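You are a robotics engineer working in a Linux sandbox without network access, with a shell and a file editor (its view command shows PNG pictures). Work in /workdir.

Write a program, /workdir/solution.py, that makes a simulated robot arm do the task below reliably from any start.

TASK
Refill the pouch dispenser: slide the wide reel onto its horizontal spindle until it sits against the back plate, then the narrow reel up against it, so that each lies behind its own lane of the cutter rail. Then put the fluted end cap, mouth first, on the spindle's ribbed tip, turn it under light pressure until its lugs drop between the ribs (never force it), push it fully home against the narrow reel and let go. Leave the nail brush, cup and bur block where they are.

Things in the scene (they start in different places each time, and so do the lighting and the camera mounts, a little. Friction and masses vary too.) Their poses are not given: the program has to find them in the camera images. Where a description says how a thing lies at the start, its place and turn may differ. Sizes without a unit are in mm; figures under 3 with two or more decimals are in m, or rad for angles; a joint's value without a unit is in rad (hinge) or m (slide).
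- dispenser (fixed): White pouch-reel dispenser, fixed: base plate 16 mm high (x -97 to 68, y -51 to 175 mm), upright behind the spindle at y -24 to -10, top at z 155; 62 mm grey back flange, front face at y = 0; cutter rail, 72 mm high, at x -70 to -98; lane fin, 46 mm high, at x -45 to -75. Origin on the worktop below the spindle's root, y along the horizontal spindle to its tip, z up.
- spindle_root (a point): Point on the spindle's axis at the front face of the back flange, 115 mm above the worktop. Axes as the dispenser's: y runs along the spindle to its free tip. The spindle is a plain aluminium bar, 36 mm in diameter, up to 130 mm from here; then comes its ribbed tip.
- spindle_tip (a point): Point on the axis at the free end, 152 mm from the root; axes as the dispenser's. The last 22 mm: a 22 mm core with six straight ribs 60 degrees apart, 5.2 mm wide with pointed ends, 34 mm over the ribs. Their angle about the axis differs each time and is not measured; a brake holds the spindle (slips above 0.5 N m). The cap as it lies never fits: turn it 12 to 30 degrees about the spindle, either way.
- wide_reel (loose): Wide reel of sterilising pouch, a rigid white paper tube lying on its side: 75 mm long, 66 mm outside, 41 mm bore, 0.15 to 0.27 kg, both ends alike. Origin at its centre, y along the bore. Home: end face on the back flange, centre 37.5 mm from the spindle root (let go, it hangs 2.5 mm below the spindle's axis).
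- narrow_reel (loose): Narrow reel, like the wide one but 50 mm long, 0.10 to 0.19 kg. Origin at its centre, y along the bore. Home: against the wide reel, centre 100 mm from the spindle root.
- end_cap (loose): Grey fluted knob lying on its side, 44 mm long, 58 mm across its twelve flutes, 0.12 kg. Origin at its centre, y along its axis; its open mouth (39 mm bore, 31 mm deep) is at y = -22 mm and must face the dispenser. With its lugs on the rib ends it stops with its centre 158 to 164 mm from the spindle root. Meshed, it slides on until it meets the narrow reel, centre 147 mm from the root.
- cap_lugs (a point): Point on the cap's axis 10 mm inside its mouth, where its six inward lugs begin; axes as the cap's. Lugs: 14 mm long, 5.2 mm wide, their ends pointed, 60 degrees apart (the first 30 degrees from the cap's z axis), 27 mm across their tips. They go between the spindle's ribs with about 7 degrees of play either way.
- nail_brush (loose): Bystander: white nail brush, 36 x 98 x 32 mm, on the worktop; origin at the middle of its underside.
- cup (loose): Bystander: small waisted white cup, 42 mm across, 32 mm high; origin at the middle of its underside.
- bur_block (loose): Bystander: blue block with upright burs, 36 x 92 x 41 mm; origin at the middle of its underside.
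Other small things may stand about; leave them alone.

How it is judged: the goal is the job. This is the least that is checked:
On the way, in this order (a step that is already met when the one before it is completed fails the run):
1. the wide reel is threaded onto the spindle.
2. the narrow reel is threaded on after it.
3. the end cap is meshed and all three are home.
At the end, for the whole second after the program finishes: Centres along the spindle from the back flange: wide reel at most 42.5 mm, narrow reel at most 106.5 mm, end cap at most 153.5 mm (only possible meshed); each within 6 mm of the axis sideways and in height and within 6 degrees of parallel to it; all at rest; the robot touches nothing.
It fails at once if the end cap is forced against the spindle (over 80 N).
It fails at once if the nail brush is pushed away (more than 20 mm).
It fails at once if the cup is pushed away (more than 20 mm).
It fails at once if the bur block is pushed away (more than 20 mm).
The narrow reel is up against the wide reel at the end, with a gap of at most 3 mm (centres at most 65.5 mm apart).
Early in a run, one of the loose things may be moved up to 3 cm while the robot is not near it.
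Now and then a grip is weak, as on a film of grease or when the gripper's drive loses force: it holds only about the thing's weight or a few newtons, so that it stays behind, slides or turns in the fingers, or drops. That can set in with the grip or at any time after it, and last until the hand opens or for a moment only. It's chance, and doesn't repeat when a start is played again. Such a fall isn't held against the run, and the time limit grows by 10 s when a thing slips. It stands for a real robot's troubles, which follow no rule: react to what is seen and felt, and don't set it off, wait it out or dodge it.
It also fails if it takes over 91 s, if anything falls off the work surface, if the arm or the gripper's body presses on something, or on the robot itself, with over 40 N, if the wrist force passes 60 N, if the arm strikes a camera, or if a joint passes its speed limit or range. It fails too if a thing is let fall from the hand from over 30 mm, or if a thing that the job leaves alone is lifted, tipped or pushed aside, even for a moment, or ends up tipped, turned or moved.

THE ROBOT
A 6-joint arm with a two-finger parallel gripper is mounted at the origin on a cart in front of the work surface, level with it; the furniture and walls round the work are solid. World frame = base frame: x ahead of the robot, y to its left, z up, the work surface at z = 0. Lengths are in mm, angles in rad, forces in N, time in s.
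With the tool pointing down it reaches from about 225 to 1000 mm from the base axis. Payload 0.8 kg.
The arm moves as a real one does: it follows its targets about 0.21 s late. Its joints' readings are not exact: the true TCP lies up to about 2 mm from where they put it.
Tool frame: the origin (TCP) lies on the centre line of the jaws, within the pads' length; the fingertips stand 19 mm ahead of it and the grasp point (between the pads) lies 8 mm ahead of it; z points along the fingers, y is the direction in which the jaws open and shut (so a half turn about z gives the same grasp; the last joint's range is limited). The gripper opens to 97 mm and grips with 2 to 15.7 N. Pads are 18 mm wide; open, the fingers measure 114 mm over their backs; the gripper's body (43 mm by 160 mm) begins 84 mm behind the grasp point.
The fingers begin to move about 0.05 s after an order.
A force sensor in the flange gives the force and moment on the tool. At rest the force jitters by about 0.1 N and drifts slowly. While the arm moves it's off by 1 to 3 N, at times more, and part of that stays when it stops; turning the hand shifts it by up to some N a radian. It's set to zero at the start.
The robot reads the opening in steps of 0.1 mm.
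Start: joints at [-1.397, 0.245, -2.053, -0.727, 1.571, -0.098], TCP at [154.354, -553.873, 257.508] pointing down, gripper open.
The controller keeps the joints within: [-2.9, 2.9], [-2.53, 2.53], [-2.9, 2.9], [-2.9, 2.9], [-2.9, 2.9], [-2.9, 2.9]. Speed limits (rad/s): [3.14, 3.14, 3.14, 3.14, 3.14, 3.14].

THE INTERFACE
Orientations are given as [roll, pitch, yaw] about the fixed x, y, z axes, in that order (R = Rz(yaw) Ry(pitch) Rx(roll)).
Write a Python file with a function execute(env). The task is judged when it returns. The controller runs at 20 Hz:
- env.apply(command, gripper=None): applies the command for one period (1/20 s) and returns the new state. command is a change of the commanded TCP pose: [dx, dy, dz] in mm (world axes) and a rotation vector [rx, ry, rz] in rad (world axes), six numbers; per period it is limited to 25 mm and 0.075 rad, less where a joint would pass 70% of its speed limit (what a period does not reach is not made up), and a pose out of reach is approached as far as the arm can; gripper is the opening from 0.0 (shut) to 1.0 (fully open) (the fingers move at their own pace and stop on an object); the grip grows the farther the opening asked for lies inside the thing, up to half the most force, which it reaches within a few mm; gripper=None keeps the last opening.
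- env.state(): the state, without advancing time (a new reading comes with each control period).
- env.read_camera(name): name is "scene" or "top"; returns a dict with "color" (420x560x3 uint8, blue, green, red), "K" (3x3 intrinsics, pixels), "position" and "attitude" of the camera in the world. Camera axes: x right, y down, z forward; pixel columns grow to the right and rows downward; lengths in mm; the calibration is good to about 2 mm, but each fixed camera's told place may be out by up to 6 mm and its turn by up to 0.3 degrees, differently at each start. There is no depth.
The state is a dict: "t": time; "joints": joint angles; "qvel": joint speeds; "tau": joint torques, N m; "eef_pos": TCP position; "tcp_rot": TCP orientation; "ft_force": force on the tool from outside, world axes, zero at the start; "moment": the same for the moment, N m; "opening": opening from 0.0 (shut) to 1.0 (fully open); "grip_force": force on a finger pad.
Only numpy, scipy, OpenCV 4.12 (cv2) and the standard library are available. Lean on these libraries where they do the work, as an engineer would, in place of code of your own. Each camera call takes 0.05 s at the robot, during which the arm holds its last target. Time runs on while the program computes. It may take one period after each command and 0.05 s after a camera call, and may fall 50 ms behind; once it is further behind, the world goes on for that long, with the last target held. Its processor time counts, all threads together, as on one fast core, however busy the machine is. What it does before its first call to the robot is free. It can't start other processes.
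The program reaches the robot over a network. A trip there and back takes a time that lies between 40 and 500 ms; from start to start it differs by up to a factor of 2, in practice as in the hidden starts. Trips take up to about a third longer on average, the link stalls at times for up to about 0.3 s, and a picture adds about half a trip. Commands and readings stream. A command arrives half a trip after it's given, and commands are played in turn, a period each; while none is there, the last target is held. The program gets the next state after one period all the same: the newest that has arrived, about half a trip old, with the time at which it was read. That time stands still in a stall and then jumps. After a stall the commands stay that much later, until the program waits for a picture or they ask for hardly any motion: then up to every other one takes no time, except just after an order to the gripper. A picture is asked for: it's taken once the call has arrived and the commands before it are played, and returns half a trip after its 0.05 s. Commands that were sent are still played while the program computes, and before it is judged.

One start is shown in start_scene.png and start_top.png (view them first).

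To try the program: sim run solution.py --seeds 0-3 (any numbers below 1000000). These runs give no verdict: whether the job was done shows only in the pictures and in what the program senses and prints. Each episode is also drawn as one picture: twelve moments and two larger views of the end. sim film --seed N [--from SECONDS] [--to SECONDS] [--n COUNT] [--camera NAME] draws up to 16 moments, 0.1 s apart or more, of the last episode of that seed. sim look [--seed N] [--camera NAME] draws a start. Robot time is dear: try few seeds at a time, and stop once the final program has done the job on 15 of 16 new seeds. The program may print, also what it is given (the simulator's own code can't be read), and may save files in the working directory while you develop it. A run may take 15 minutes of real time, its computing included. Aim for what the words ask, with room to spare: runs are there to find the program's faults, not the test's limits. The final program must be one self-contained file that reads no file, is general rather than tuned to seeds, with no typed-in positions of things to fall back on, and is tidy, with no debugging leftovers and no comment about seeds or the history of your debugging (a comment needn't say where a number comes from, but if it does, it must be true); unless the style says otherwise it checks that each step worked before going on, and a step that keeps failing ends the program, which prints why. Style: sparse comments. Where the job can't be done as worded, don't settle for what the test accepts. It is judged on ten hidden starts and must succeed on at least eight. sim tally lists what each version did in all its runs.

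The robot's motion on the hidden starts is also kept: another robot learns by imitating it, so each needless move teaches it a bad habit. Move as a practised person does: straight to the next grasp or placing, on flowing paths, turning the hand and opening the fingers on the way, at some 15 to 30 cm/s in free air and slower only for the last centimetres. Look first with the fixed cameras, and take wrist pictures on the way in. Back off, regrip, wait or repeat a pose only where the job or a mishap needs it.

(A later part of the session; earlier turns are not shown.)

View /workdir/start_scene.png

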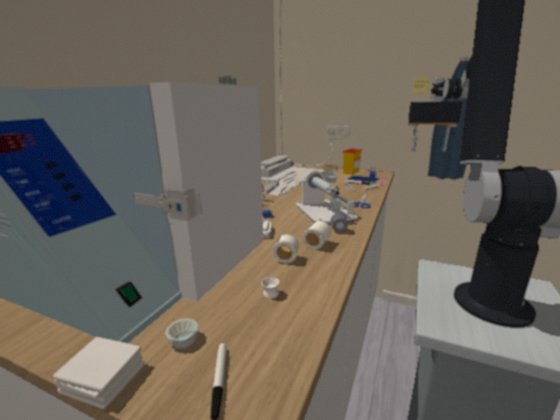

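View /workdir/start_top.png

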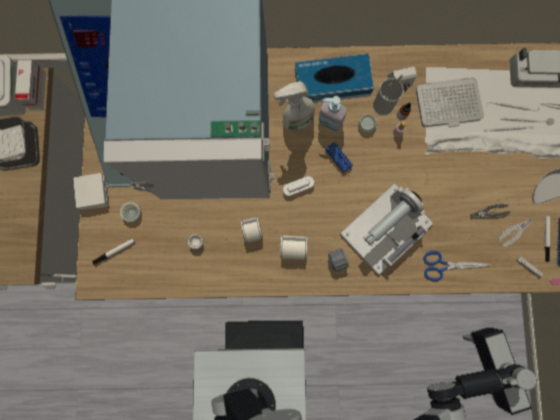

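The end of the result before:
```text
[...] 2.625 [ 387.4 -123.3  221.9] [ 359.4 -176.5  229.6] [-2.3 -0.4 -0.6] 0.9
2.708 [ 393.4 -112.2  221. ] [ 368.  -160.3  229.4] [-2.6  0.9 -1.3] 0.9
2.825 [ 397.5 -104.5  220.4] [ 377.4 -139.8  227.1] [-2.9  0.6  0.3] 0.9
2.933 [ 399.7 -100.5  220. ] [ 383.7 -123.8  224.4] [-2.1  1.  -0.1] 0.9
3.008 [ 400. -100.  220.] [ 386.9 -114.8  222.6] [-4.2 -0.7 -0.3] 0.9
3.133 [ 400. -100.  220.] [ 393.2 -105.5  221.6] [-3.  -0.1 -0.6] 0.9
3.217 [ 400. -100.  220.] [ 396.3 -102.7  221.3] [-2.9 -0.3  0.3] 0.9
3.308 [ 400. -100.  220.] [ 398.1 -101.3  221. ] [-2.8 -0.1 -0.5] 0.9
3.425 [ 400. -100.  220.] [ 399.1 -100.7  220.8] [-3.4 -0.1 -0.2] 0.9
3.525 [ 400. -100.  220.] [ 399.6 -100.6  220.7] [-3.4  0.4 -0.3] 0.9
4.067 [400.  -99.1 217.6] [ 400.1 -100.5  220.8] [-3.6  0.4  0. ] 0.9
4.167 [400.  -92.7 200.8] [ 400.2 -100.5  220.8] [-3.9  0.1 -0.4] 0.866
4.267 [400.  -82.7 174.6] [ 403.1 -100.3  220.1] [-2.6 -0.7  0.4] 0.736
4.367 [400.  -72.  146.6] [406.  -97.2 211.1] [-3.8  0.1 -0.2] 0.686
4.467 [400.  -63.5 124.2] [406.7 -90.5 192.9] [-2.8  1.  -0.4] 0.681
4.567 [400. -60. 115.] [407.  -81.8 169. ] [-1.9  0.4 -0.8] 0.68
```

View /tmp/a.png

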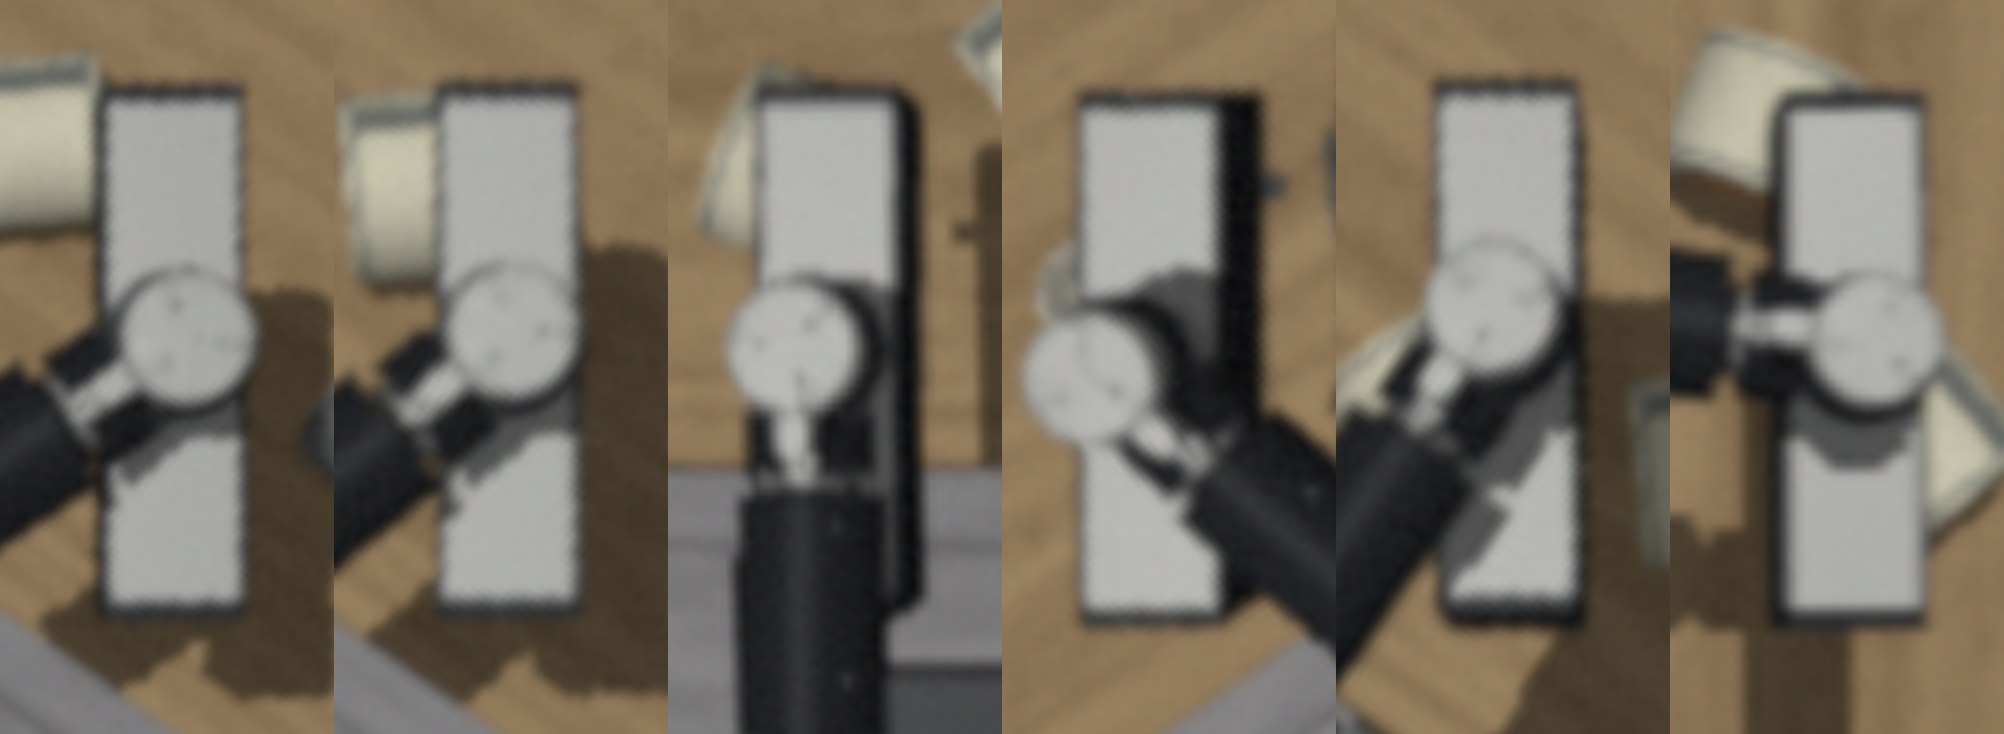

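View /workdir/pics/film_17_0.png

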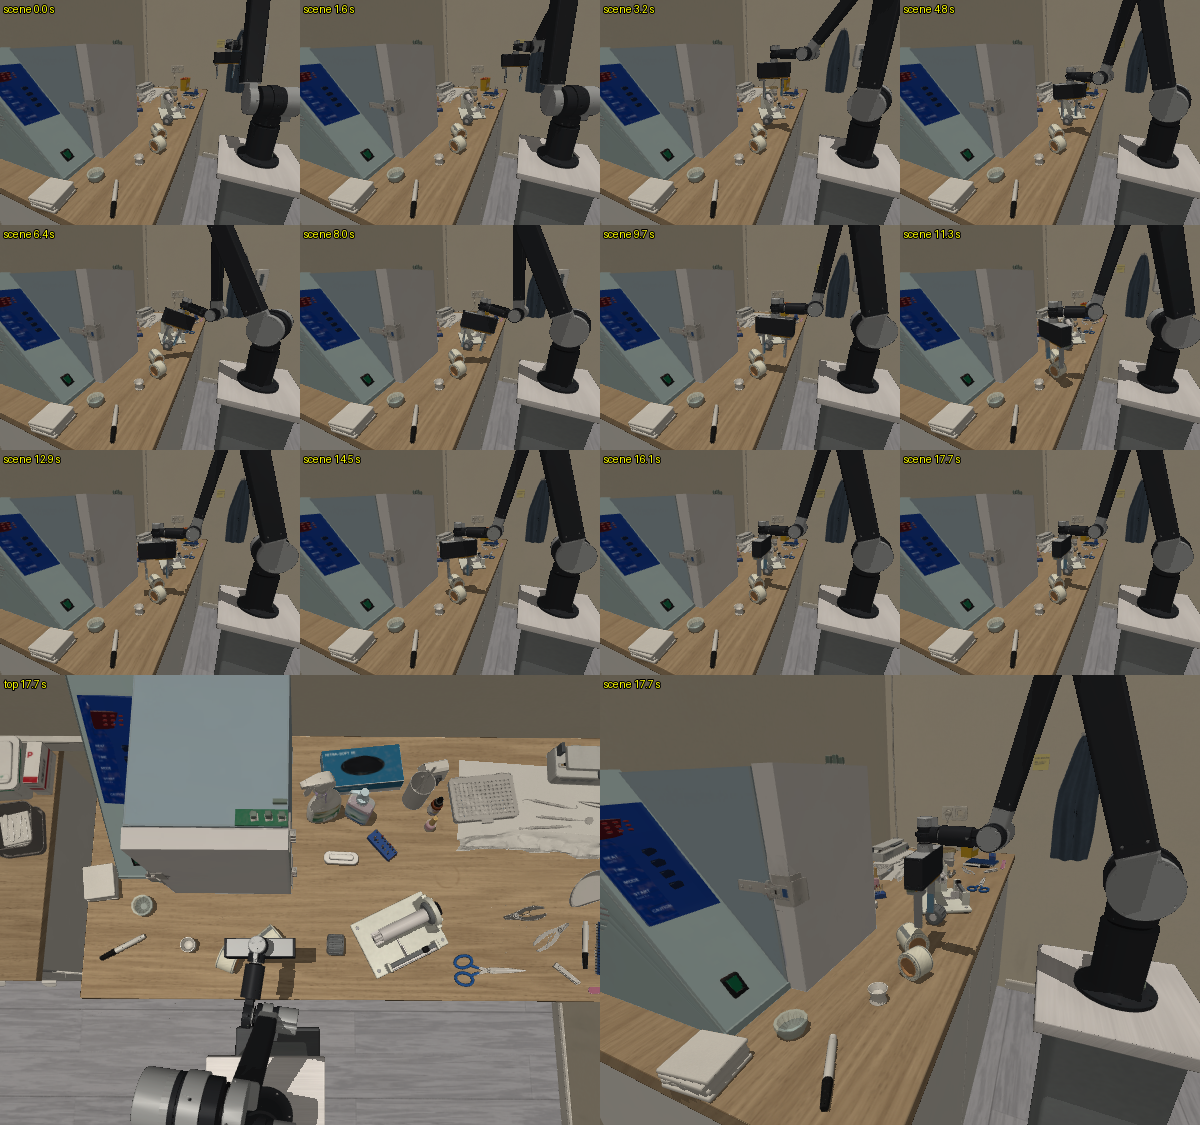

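```bash
cd /workdir; cat > m2.py <<'E'
import pickle,cv2,numpy as np
ims=[];ims2=[]
for s in (0,1,2,6,7,10,11,13,14):
    d=pickle.load(open(f'data/s{s}.pkl','rb'))
    a=d['top'][0]['color'][160:300,190:440].astype('f4')
    w=np.median(a.reshape(-1,3),0); k=w[0]/w[2]
    r=(a[...,0]/a[...,2]-k)/(1-k); q=(a[...,0]-k*a[...,2])/(w[2]-w[0])
    print(s,w,k)
    ims.append(np.hstack([cv2.resize(np.clip(x,0,255).astype('u1'),None,fx=2.6,fy=2.6,interpolation=2) for x in (a,np.dstack([r*180+40]*3),np.dstack([q*130+40]*3))]))
cv2.imwrite('/tmp/a.png',np.vstack(ims[:5]));cv2.imwrite('/tmp/b.png',np.vstack(ims[5:]))
E
python3 m2.py
```

View /tmp/a.png

View /tmp/b.png

```text
0 [ 86. 115. 137.] 0.6277372
1 [ 77. 111. 135.] 0.5703704
2 [ 89. 122. 146.] 0.60958904
6 [ 86. 111. 131.] 0.65648854
7 [ 80. 107. 127.] 0.62992126
10 [ 87. 116. 141.] 0.61702126
11 [ 83. 112. 133.] 0.62406015
13 [ 87. 114. 132.] 0.65909094
14 [ 87. 116. 142.] 0.6126761
```

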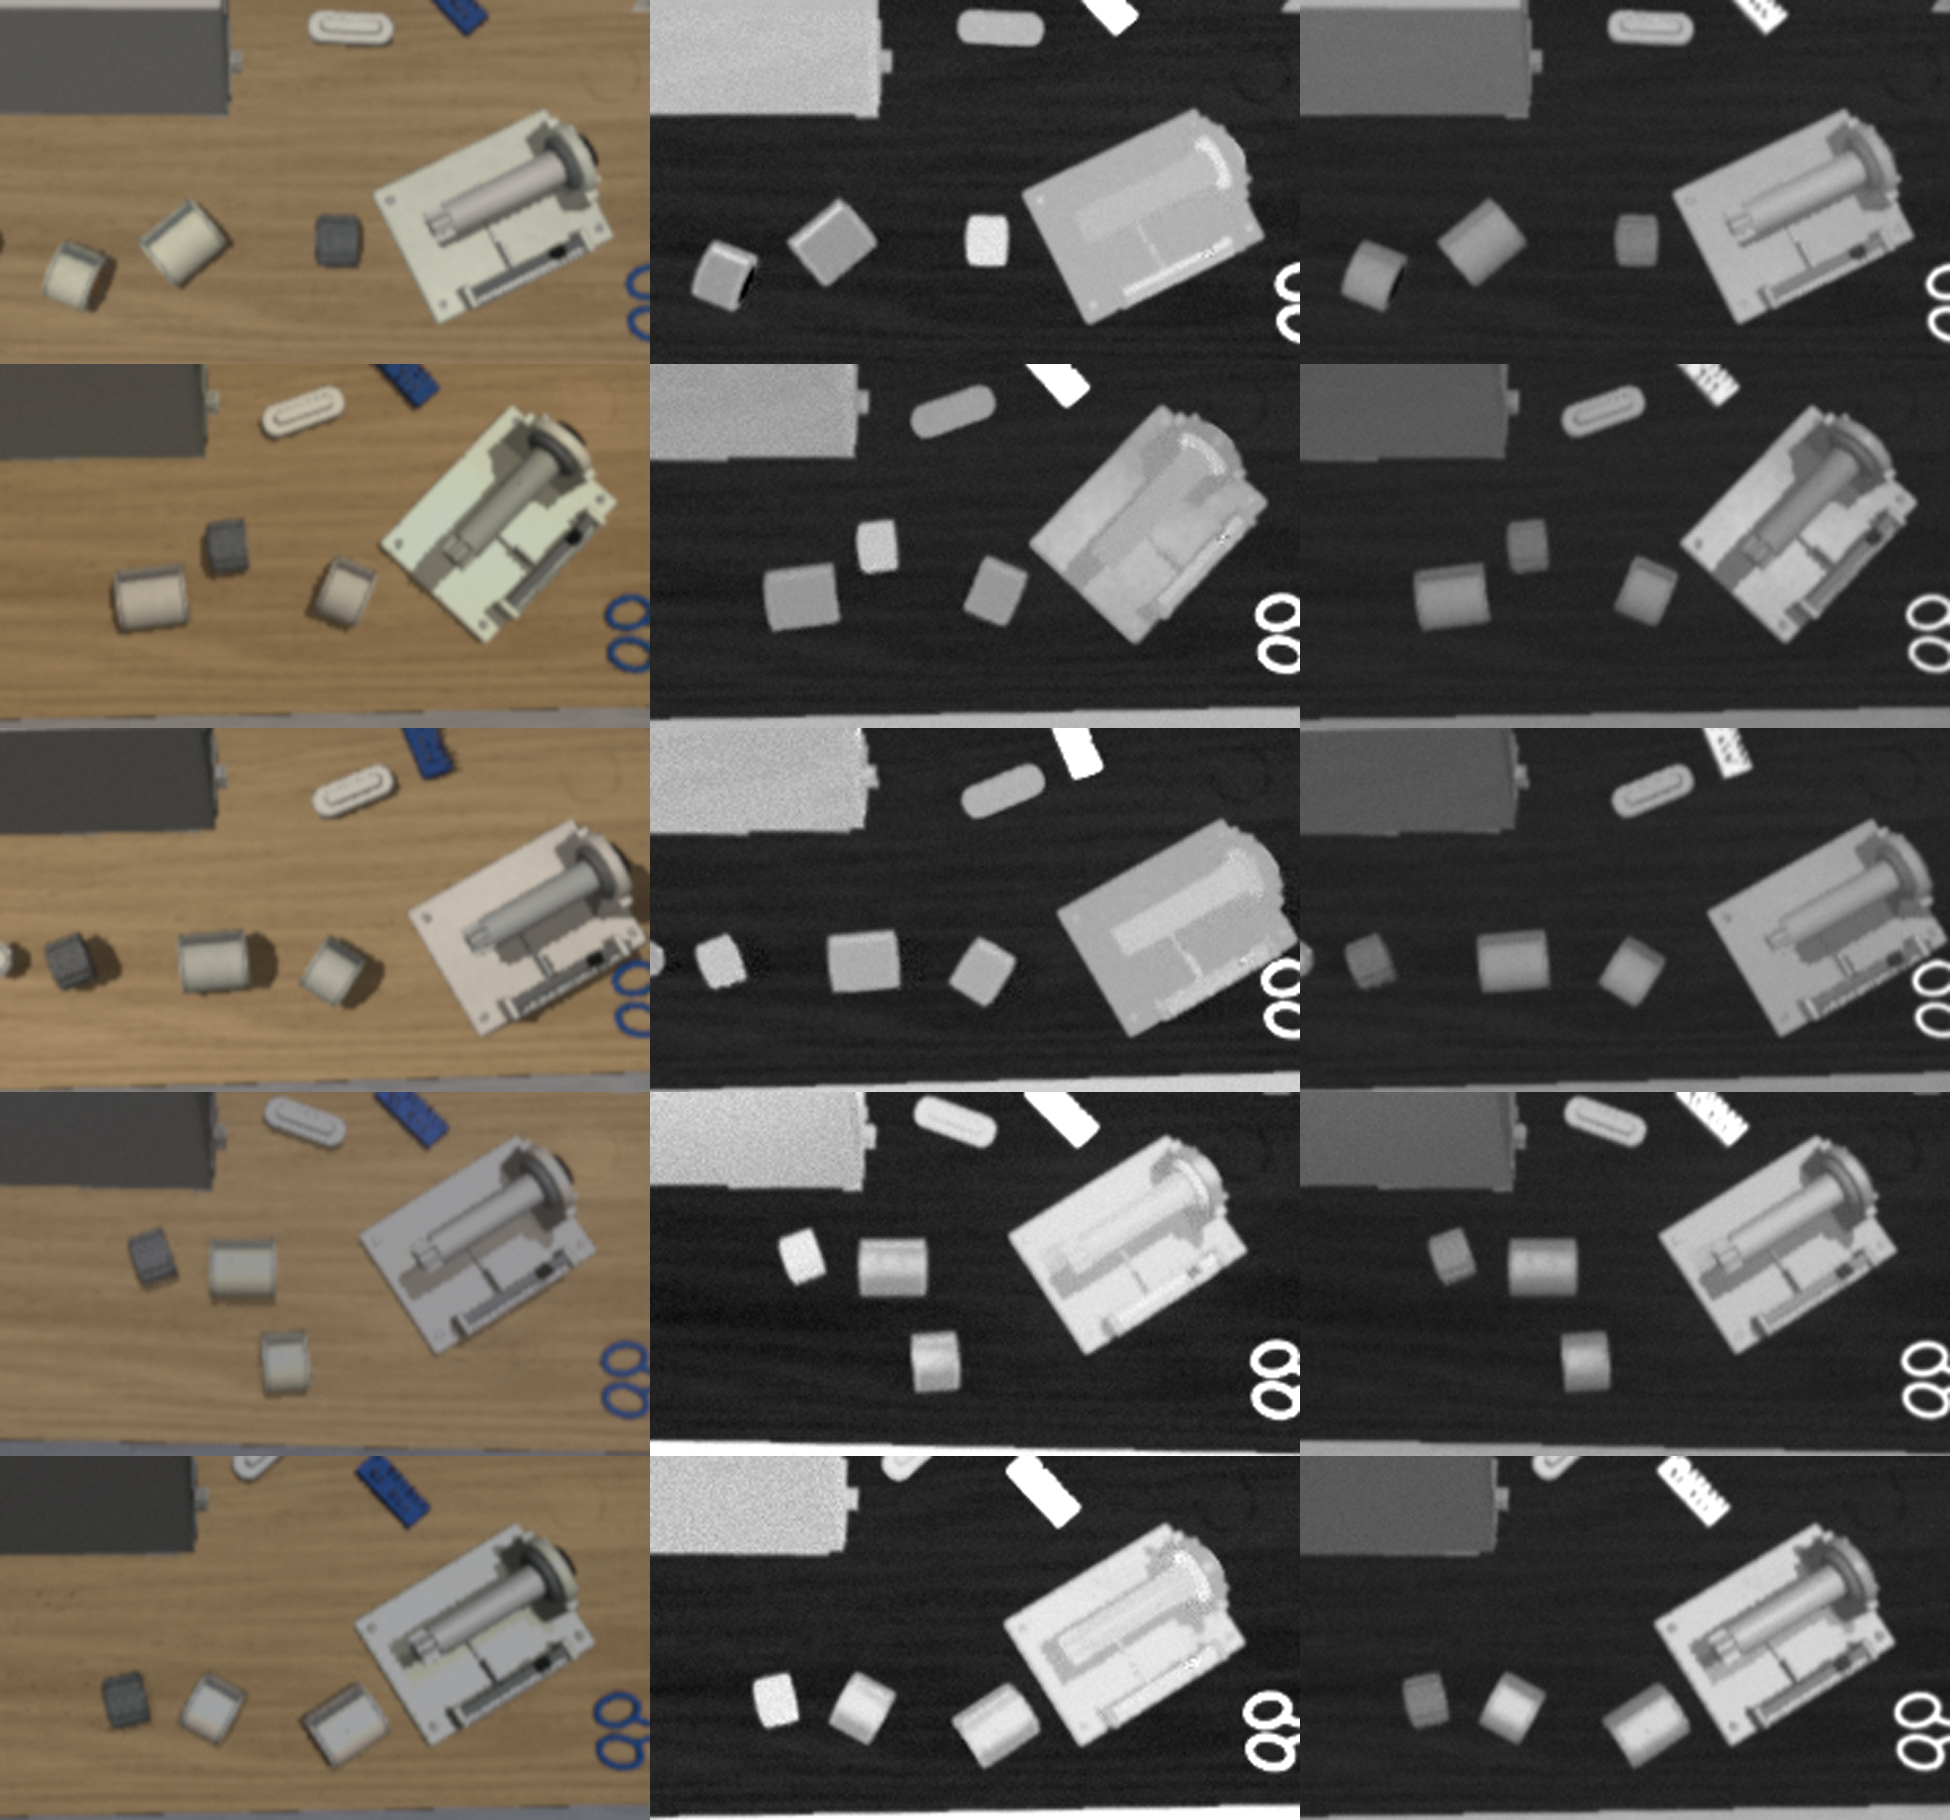

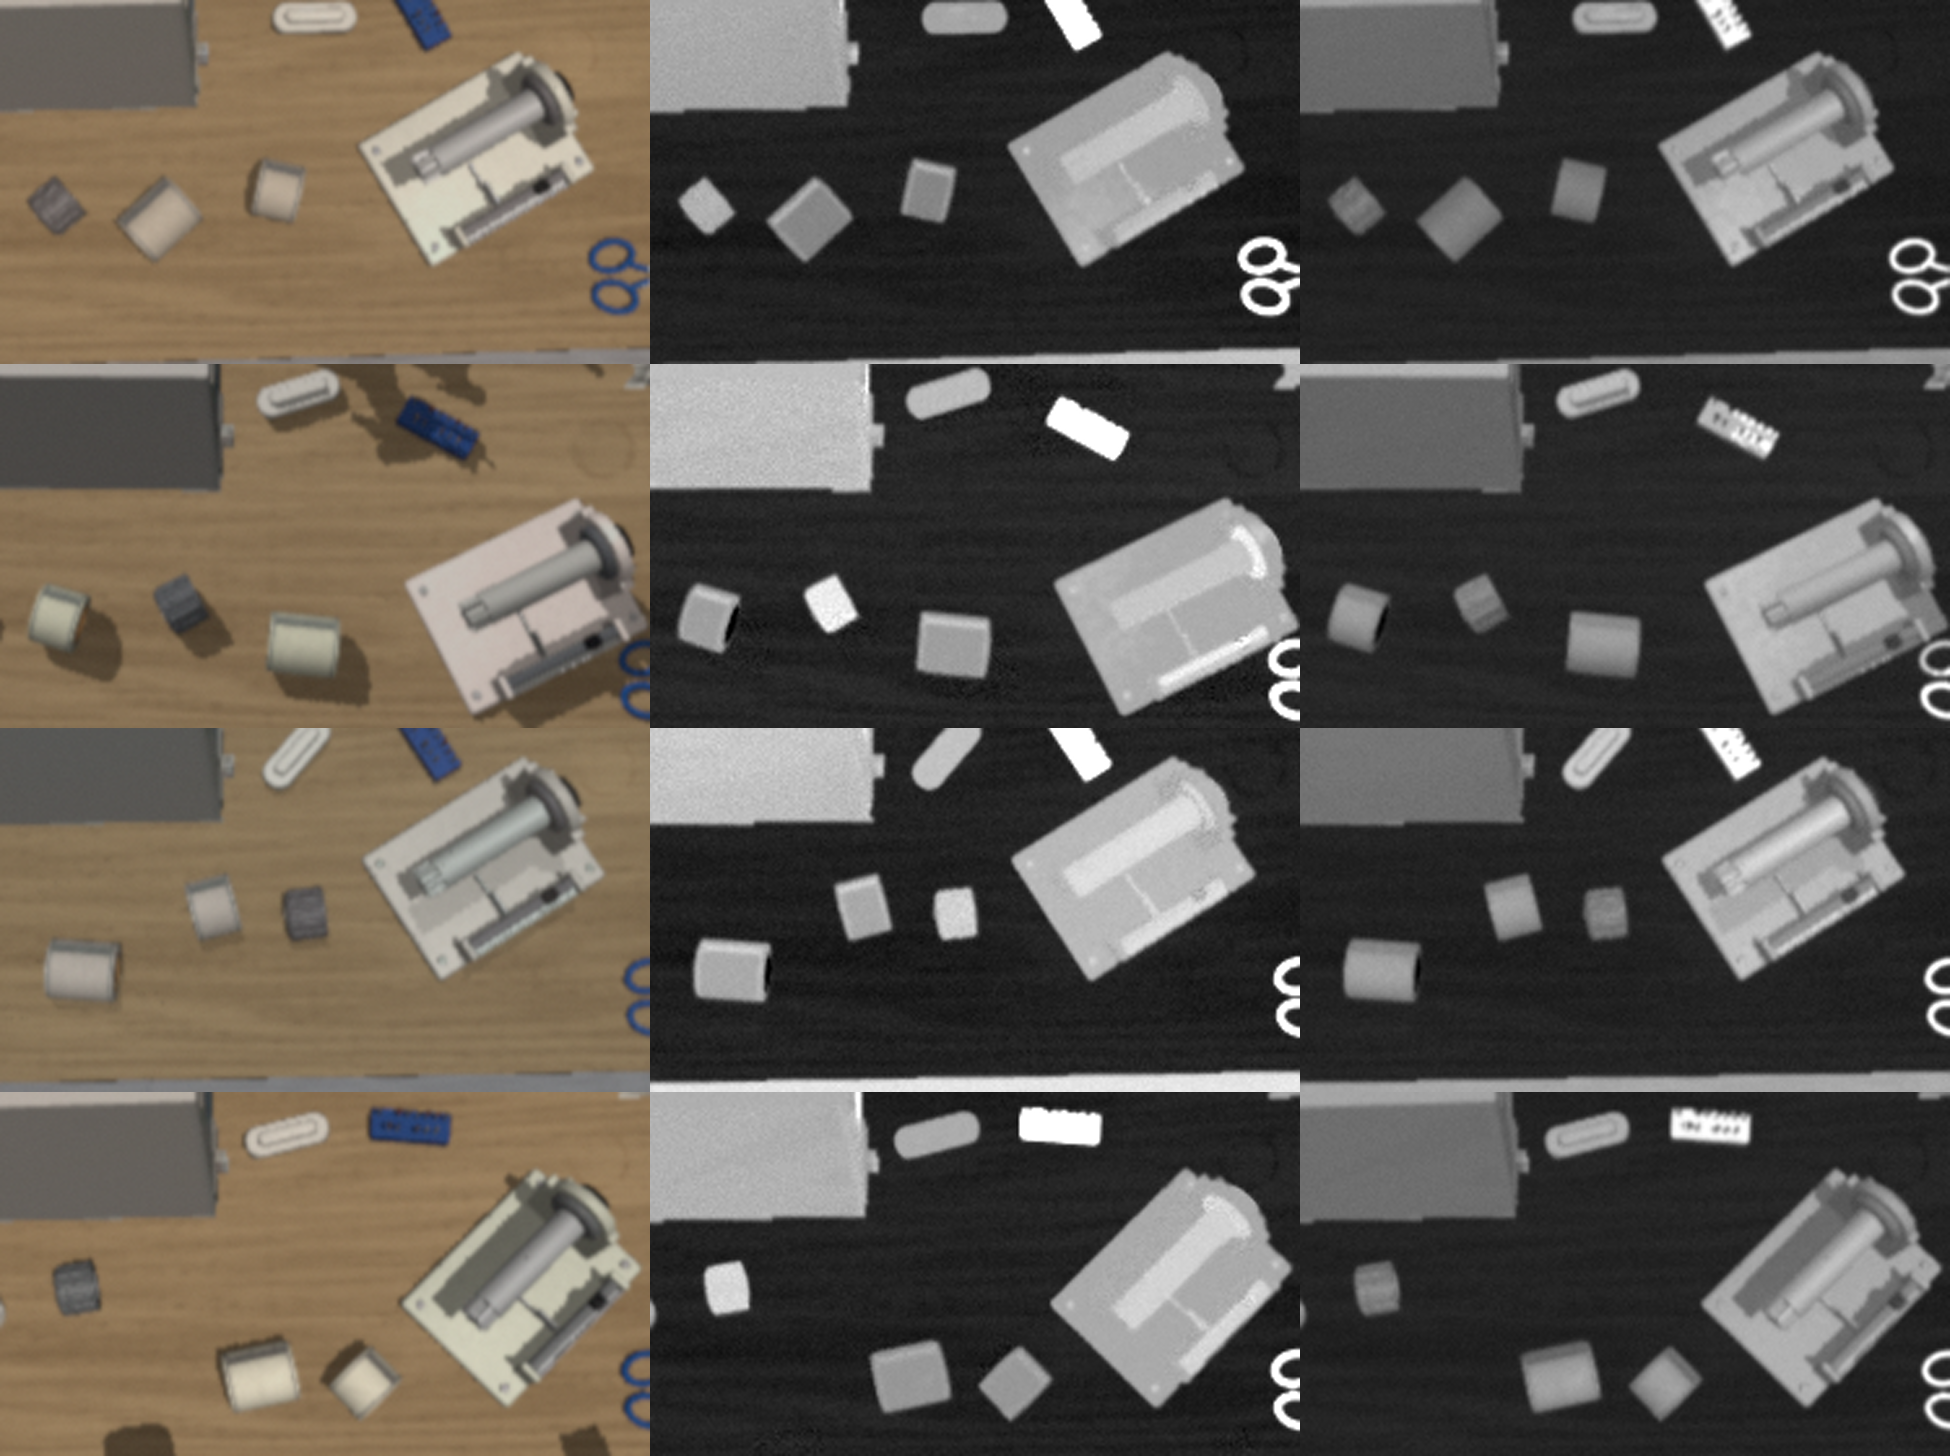

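```bash
cd /workdir; cat > vis.py <<'E'
from collections import namedtuple

import cv2
import numpy as np
from scipy.optimize import least_squares
from scipy.spatial.transform import Rotation

cv2.setNumThreads(1)

Part = namedtuple("Part", "name length radius home")
WIDE = Part("wide reel", 75.0, 33.0, 37.5)
NARROW = Part("narrow reel", 50.0, 33.0, 100.0)
CAP = Part("end cap", 44.0, 28.3, 147.0)

PLATE = (-97.0, 68.0, -51.0, 175.0)
PLATE_TOP = 16.0
LID = (20.0, 76.0, 145.0)
SEARCH = (270.0, 690.0, -560.0, 380.0)
CELL = 3.0
UP = np.array([0.0, 0.0, 1.0])


def turn(yaw):
    c, s = np.cos(yaw), np.sin(yaw)
    return np.array([[c, -s, 0.0], [s, c, 0.0], [0.0, 0.0, 1.0]])


def placed(points, pose):
    return np.asarray(points, float) @ turn(pose[2]).T + [pose[0], pose[1], 0.0]


class Camera:
    def __init__(self, shot):
        self.K = np.asarray(shot["K"])
        self.told = np.asarray(shot["position"]), Rotation.from_euler("xyz", shot["attitude"])
        self.sightings = []
        self.adjust(np.zeros(6))

    def adjust(self, error):
        self.position = self.told[0] + 3.0 * error[:3]
        self.R = (Rotation.from_rotvec(np.radians(0.13) * error[3:]) * self.told[1]).as_matrix()

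    def project(self, points):
        q = (points - self.position) @ self.R @ self.K.T
        return q[..., :2] / q[..., 2:]

    def learn(self, point, pixel):
        self.sightings.append(np.r_[point, pixel])
        seen = np.array(self.sightings)

        def misfit(error):
            self.adjust(error)
            return np.r_[(self.project(seen[:, :3]) - seen[:, 3:]).ravel() / 0.2, error]

        self.adjust(least_squares(misfit, np.zeros(6), method="lm").x)


def sample(image, pixels):
    return cv2.remap(image, pixels.astype(np.float32), None, cv2.INTER_LINEAR)


def rectangle(x0, x1, y0, y1, z, count):
    u = np.linspace(0.08, 0.92, count)
    xs, ys = x0 + (x1 - x0) * u, y0 + (y1 - y0) * u
    points = [(x, y, z) for x in (x0, x1) for y in ys] + [(x, y, z) for y in (y0, y1) for x in xs]
    return np.array(points), np.repeat([[-1, 0, 0], [1, 0, 0], [0, -1, 0], [0, 1, 0]], count, 0)


def cylinder_outline(part, pose, height, eye):
    eye = (eye - [pose[0], pose[1], height]) @ turn(pose[2])
    lean = np.arctan2(eye[0], eye[2])
    points, normals = [], []
    for side in (-1, 1):
        a = lean + side * np.pi / 2
        for y in np.linspace(-0.36, 0.36, 10) * part.length:
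            points.append([part.radius * np.sin(a), y, height + part.radius * np.cos(a)])
            normals.append([side, 0, 0])
        for a in lean + np.arcsin(np.linspace(-0.8, 0.8, 10)):
            points.append([part.radius * np.sin(a), side * part.length / 2, height + part.radius * np.cos(a)])
            normals.append([0, side, 0])
    return np.array(points), np.array(normals)


class View:
    def __init__(self, camera, shot):
        self.camera = camera
        self.color = shot["color"].astype(np.float32)
        blue, _, red = cv2.split(self.color)
        ground = sample(self.color, camera.project(self.grid(0.0, 15.0))).reshape(-1, 3)
        wood = np.median(ground[ground[:, 0] < 0.78 * ground[:, 2]], axis=0)
        ratio = wood[0] / wood[2]
        self.pale = (blue - ratio * red) / (wood[2] - wood[0])
        self.neutral = (blue / (red + 1) - ratio) / (1 - ratio)
        self.light = cv2.cvtColor(self.color, cv2.COLOR_BGR2GRAY) / wood.mean()

    @staticmethod
    def grid(z, cell):
        x, y = np.meshgrid(np.arange(*SEARCH[:2], cell), np.arange(*SEARCH[2:], cell))
        return np.dstack([x, y, np.full_like(x, z)])

    def fit(self, field, outline, pose, reaches=(3.0, 2.0, 1.5), least=0.08):
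        project = self.camera.project
        for reach in reaches:
            points, normals = outline(pose)
            start = project(placed(points, pose))
            across = project(placed(points + normals, pose)) - start
            across /= np.linalg.norm(across, axis=1, keepdims=True)
            steps = np.arange(-reach - 1, reach + 1.1, 0.25)
            profile = sample(field, start[:, None] + steps[:, None] * across[:, None])
            drop = profile[:, :-6] - profile[:, 6:]
            rows, best = np.arange(len(drop)), drop[:, 1:-1].argmax(1) + 1
            a, b, c = (drop[rows, best + k] for k in (-1, 0, 1))
            edge = steps[best + 3] + 0.125 * np.clip((c - a) / np.maximum(2 * b - a - c, 1e-6), -1, 1)
            weight = np.clip(b / least - 1, 0, 1)

            def misfit(p):
                return ((project(placed(points, p)) - start) * across).sum(1) - edge

            guess = pose
            pose = least_squares(lambda p: np.r_[weight * misfit(p), 0.02 * (p - guess)], guess, loss="cauchy",
                                 f_scale=0.5, x_scale=[1, 1, 0.02], xtol=1e-5, ftol=1e-3).x
        return pose, np.mean(weight * np.exp(-misfit(pose) ** 2))

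    def match(self, mask, width, length, yaws, cell):
        half = int(np.hypot(width, length) / 2 / cell) + 4
        x, y = np.meshgrid(*[np.arange(-half, half + 1) * cell] * 2)
        best = (-np.inf, None)
        for yaw in yaws:
            c, s = np.cos(yaw), np.sin(yaw)
            out = np.maximum(abs(c * x + s * y) - width / 2, abs(c * y - s * x) - length / 2)
            inside, rim = np.clip(0.5 - out / cell, 0, 1), np.clip(1.5 - abs(out - 2 * cell) / cell, 0, 1)
            score = cv2.filter2D(mask[0], -1, inside / inside.sum(), borderType=cv2.BORDER_CONSTANT)
            score -= cv2.filter2D(mask[1], -1, rim / rim.sum(), borderType=cv2.BORDER_CONSTANT)
            _, peak, _, (i, j) = cv2.minMaxLoc(score)
            if peak > best[0]:
                best = (peak, np.array([SEARCH[0] + i * cell, SEARCH[2] + j * cell, yaw]))
        return best

    def fit_dispenser(self, pose):
        points, normals = rectangle(*PLATE, PLATE_TOP, 40)
        x, y = points[:, 0], points[:, 1]
        bare = (x == PLATE[1]) | (y == PLATE[3]) | ((y == PLATE[2]) & (x < -70)) | ((x == PLATE[0]) & ((y > 152) | (y < -20)))
        return self.fit(self.pale, lambda _: (points[bare], normals[bare]), pose, (4.0, 2.0, 1.5))

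    def find_dispenser(self):
        cell = 2 * CELL
        mask = (sample(self.neutral, self.camera.project(self.grid(PLATE_TOP, cell))) > 0.3).astype(np.float32)
        score, pose = self.match((mask, mask), PLATE[1] - PLATE[0], PLATE[3] - PLATE[2], np.radians(np.arange(0, 180, 5)), cell)
        options = []
        for yaw in (pose[2], pose[2] - np.pi):
            root = placed([-np.mean(PLATE[:2]), -np.mean(PLATE[2:]), 0], (pose[0], pose[1], yaw))
            option = np.array([root[0], root[1], yaw])
            flange = placed([[(x, -4, 115 + np.sqrt(31 ** 2 - x ** 2)) for x in range(-24, 25, 4)]], option)
            options.append((sample(self.light, self.camera.project(flange)).mean(), option))
        return self.fit_dispenser(min(options, key=lambda o: o[0])[1])+(score,[o[0] for o in options])

    def find_part(self, part):
        pixels = self.camera.project(self.grid(part.radius + 10, CELL))
        neutral, light = sample(self.neutral, pixels), sample(self.light, pixels)
        solid = neutral > 0.3
        own = solid & (neutral < 2) & ((light < 1.0) if part is CAP else (light > 0.7))
        score, pose = self.match((own.astype(np.float32), solid.astype(np.float32)), 2 * part.radius+1, part.length+3,
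                                 np.radians(np.arange(-90, 90, 15)), CELL)
        outline = lambda p: cylinder_outline(part, p, part.radius, self.camera.position)
        fits = [self.fit(self.pale, outline, pose + [0, 0, a], least=.05) for a in (0, np.pi / 2)]
        return max(fits, key=lambda f: f[1])+(score,[f[1] for f in fits])
E
cat > tv.py <<'E'
from vis import *
import pickle,time
np.set_printoptions(precision=2,suppress=True)
ims=[]
for s in range(16):
    d=pickle.load(open(f'data/s{s}.pkl','rb')); sh=d['top'][0]; cam=Camera(sh)
    t=time.process_time(); v=View(cam,sh); t0=time.process_time(); r=v.find_dispenser(); t1=time.process_time()
    r2=View(cam,d['top'][1]).find_dispenser()
    print(s,r[0]*[1,1,57.3],(r2[0]-r[0])*[1,1,57.3],np.r_[r[1:3],r[3]],round(t0-t,3),round(t1-t0,3))
    f=5;im=cv2.resize(sh['color'],None,fx=f,fy=f,interpolation=2)
    def dr(P):
        for q in cam.project(P): cv2.circle(im,tuple(int(round(k)) for k in (q+.5)*f-.5),1,(0,0,255),-1)
    dr(placed(rectangle(*PLATE,16,30)[0],r[0])); dr(placed(rectangle(-18,18,0,152,115,20)[0],r[0]))
    for p in (WIDE,NARROW,CAP):
        t=time.process_time(); q=v.find_part(p); print('    ',p.name,q[0]*[1,1,57.3],np.r_[q[1:3],q[3]],round(time.process_time()-t,3),((np.r_[q[0][:2]-r[0][:2],0])@turn(r[0][2]))[:2])
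        dr(placed(cylinder_outline(p,q[0],p.radius,cam.position)[0],q[0]))
    ims.append(im[170*f:300*f,200*f:440*f])
cv2.imwrite('/tmp/a.png',np.vstack([np.hstack(ims[i:i+2]) for i in (0,2,10)]))
E
python3 tv.py
```

View /tmp/a.png

```text
0 [ 523.21 -414.4    25.86] [ 0.05 -0.01  0.01] [0.99 0.91 0.75 1.43] 0.005 0.077
     wide reel [449.36 -14.81  40.13] [0.93 0.95 0.93 0.49] 0.058 [107.85 391.78]
     narrow reel [412.04 102.62 -20.92] [0.93 0.9  0.93 0.56] 0.058 [125.49 513.73]
     end cap [ 452.5  -185.55   -1.07] [0.91 0.94 0.91 0.46] 0.055 [ 36.2  236.77]
1 [ 560.48 -423.36   44.91] [ 0.05 -0.04  0.04] [0.95 0.9  0.68 1.7 ] 0.003 0.078
     wide reel [428.87   2.44   6.17] [0.95 0.91 0.95 0.5 ] 0.06 [207.34 394.5 ]
     narrow reel [ 431.17 -210.97  -24.8 ] [0.95 0.91 0.95 0.47] 0.057 [ 58.33 241.72]
     end cap [483.45 -81.04   5.21] [0.93 0.9  0.93 0.44] 0.056 [187.08 296.85]
2 [ 515.86 -466.32   27.62] [ 0.03 -0.02 -0.02] [0.98 0.84 0.71 1.06] 0.001 0.073
     wide reel [443.16 -57.51   3.69] [0.95 0.91 0.95 0.49] 0.061 [125.09 395.94]
     narrow reel [ 428.14 -190.97  -34.54] [0.93 0.83 0.93 0.49] 0.059 [ 49.91 284.64]
     end cap [447.93 104.28  20.59] [0.88 0.9  0.88 0.45] 0.057 [204.31 537.08]
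3 [ 501.85 -471.44   37.57] [ 0.02 -0.09 -0.01] [0.98 0.83 0.78 1.62] 0.002 0.076
     wide reel [ 471.76 -175.58   -3.62] [0.96 0.96 0.96 0.49] 0.06 [156.54 252.85]
     narrow reel [484.34 -61.15  -5.07] [0.96 0.95 0.96 0.51] 0.056 [236.29 335.88]
     end cap [469.02  61.15  33.1 ] [0.96 0.89 0.96 0.48] 0.054 [298.71 442.16]
4 [ 501.01 -402.89   27.21] [0.01 0.07 0.04] [0.94 0.94 0.65 1.3 ] 0.001 0.074
     wide reel [465.29  44.11  -8.25] [0.95 0.92 0.95 0.5 ] 0.061 [172.62 413.86]
     narrow reel [ 459.33 -156.93  -15.43] [0.95 0.96 0.95 0.6 ] 0.056 [ 75.4 237.8]
     end cap [440.13 -44.84  -7.65] [0.91 0.89 0.91 0.45] 0.055 [109.58 346.26]
5 [ 511.9  -412.14   31.45] [0.02 0.02 0.02] [0.95 0.92 0.69 1.33] 0.001 0.074
     wide reel [420.51 -24.24  -7.95] [0.89 0.91 0.89 0.49] 0.063 [124.43 378.6 ]
     narrow reel [411.    99.52 -18.24] [0.89 0.9  0.89 0.57] 0.059 [180.89 489.14]
     end cap [ 469.84 -163.97   29.11] [0.85 0.89 0.85 0.45] 0.056 [ 93.6  233.65]
6 [ 584.06 -420.01   33.51] [0.01 0.03 0.03] [0.98 0.9  0.75 1.2 ] 0.002 0.076
     wide reel [ 501.07 -104.78    1.6 ] [0.93 0.95 0.93 0.5 ] 0.06 [104.8  308.67]
     narrow reel [ 394.89 -154.84    5.58] [0.94 0.92 0.94 0.59] 0.057 [-11.37 325.54]
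     end cap [511.65  -0.46  23.06] [0.9  0.9  0.9  0.47] 0.059 [171.2  389.82]
7 [ 543.16 -427.56   30.53] [-0.05  0.   -0.  ] [0.97 0.9  0.58 1.41] 0.001 0.079
     wide reel [ 395.79 -228.76   32.52] [0.91 0.95 0.91 0.5 ] 0.059 [-25.98 246.09]
     narrow reel [417.24 -83.09 -29.1 ] [0.94 0.96 0.94 0.63] 0.056 [ 66.48 360.69]
     end cap [427.66  11.69  12.38] [0.89 0.9  0.89 0.47] 0.056 [123.59 437.04]
8 [ 567.79 -417.29   41.65] [ 0.04 -0.04  0.03] [0.95 0.9  0.75 1.34] 0.002 0.077
     wide reel [455.21 -33.49   3.72] [0.91 0.92 0.91 0.5 ] 0.062 [170.94 361.61]
     narrow reel [ 385.79 -225.92  -26.65] [0.94 0.92 0.94 0.58] 0.057 [ -8.82 263.96]
     end cap [467.67  66.91  -1.77] [0.9  0.9  0.9  0.55] 0.056 [246.96 428.35]
9 [ 556.16 -455.63   41.18] [0.03 0.05 0.06] [0.96 0.9  0.73 1.25] 0.001 0.075
     wide reel [417.13 120.79  33.65] [0.94 0.94 0.94 0.49] 0.061 [274.87 525.39]
     narrow reel [ 469.38 -108.62  -29.44] [0.95 0.94 0.95 0.61] 0.058 [163.15 318.31]
     end cap [ 380.93 -246.12    0.66] [0.9  0.93 0.9  0.55] 0.058 [  6.05 273.06]
10 [ 566.77 -433.86   28.78] [-0.1  -0.03 -0.07] [0.98 0.89 0.67 1.67] 0.002 0.077
     wide reel [459.99 -18.08  41.44] [0.95 0.93 0.95 0.48] 0.061 [106.6  415.82]
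     narrow reel [ 489.14 -154.23  -14.41] [0.96 0.92 0.96 0.45] 0.058 [ 66.6  282.46]
     end cap [478.83  99.3   39.  ] [0.94 0.85 0.94 0.42] 0.059 [179.64 509.63]
11 [ 497.69 -460.28   26.39] [0.02 0.01 0.04] [0.98 0.85 0.72 1.52] 0.002 0.08
     wide reel [ 408.25 -159.35   -5.07] [0.97 0.94 0.97 0.48] 0.06 [ 53.63 309.32]
     narrow reel [434.66 108.49 -15.83] [0.91 0.93 0.91 0.51] 0.059 [196.33 537.52]
     end cap [451.64 -23.46  29.85] [0.92 0.92 0.92 0.48] 0.057 [152.9  411.77]
12 [ 563.39 -385.71   29.24] [ 0.   -0.02 -0.01] [0.97 0.91 0.7  1.51] 0.003 0.079
     wide reel [489.86  72.66   1.56] [0.92 0.94 0.92 0.49] 0.062 [159.76 435.88]
     narrow reel [ 423.37 -180.25   -4.65] [0.94 0.93 0.94 0.48] 0.062 [-21.81 247.67]
     end cap [487.09 -56.24   5.23] [0.89 0.89 0.89 0.45] 0.06 [ 94.37 324.76]
13 [ 581.35 -404.78   30.93] [ 0.04 -0.09  0.  ] [0.98 0.91 0.78 1.43] 0.002 0.081
     wide reel [427.43  93.14  -5.2 ] [0.91 0.91 0.91 0.32] 0.065 [123.9  506.23]
     narrow reel [495.32 -52.11  13.79] [0.97 0.95 0.97 0.47] 0.061 [107.47 346.74]
     end cap [ 486.28 -154.66    5.12] [0.92 0.92 0.92 0.47] 0.059 [ 47.01 263.42]
14 [ 554.62 -436.97   43.22] [0.01 0.06 0.01] [0.97 0.89 0.75 1.57] 0.003 0.083
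     wide reel [ 405.23 -104.27   10.95] [0.93 0.95 0.93 0.5 ] 0.062 [118.95 344.76]
     narrow reel [ 395.53 -219.55  -48.49] [0.91 0.95 0.91 0.49] 0.058 [ 32.94 267.39]
     end cap [508.64  96.71   8.39] [0.89 0.94 0.89 0.49] 0.059 [331.93 420.42]
15 [ 567.42 -384.27   26.87] [ 0.02  0.02 -0.01] [0.98 0.93 0.74 1.29] 0.002 0.079
     wide reel [424.04 -60.88   4.57] [0.94 0.94 0.94 0.49] 0.066 [ 18.22 353.28]
     narrow reel [438.09 100.01  18.35] [0.91 0.93 0.91 0.58] 0.06 [103.46 490.46]
     end cap [ 395.21 -160.52   13.58] [0.9  0.89 0.9  0.51] 0.061 [-52.52 277.42]
```

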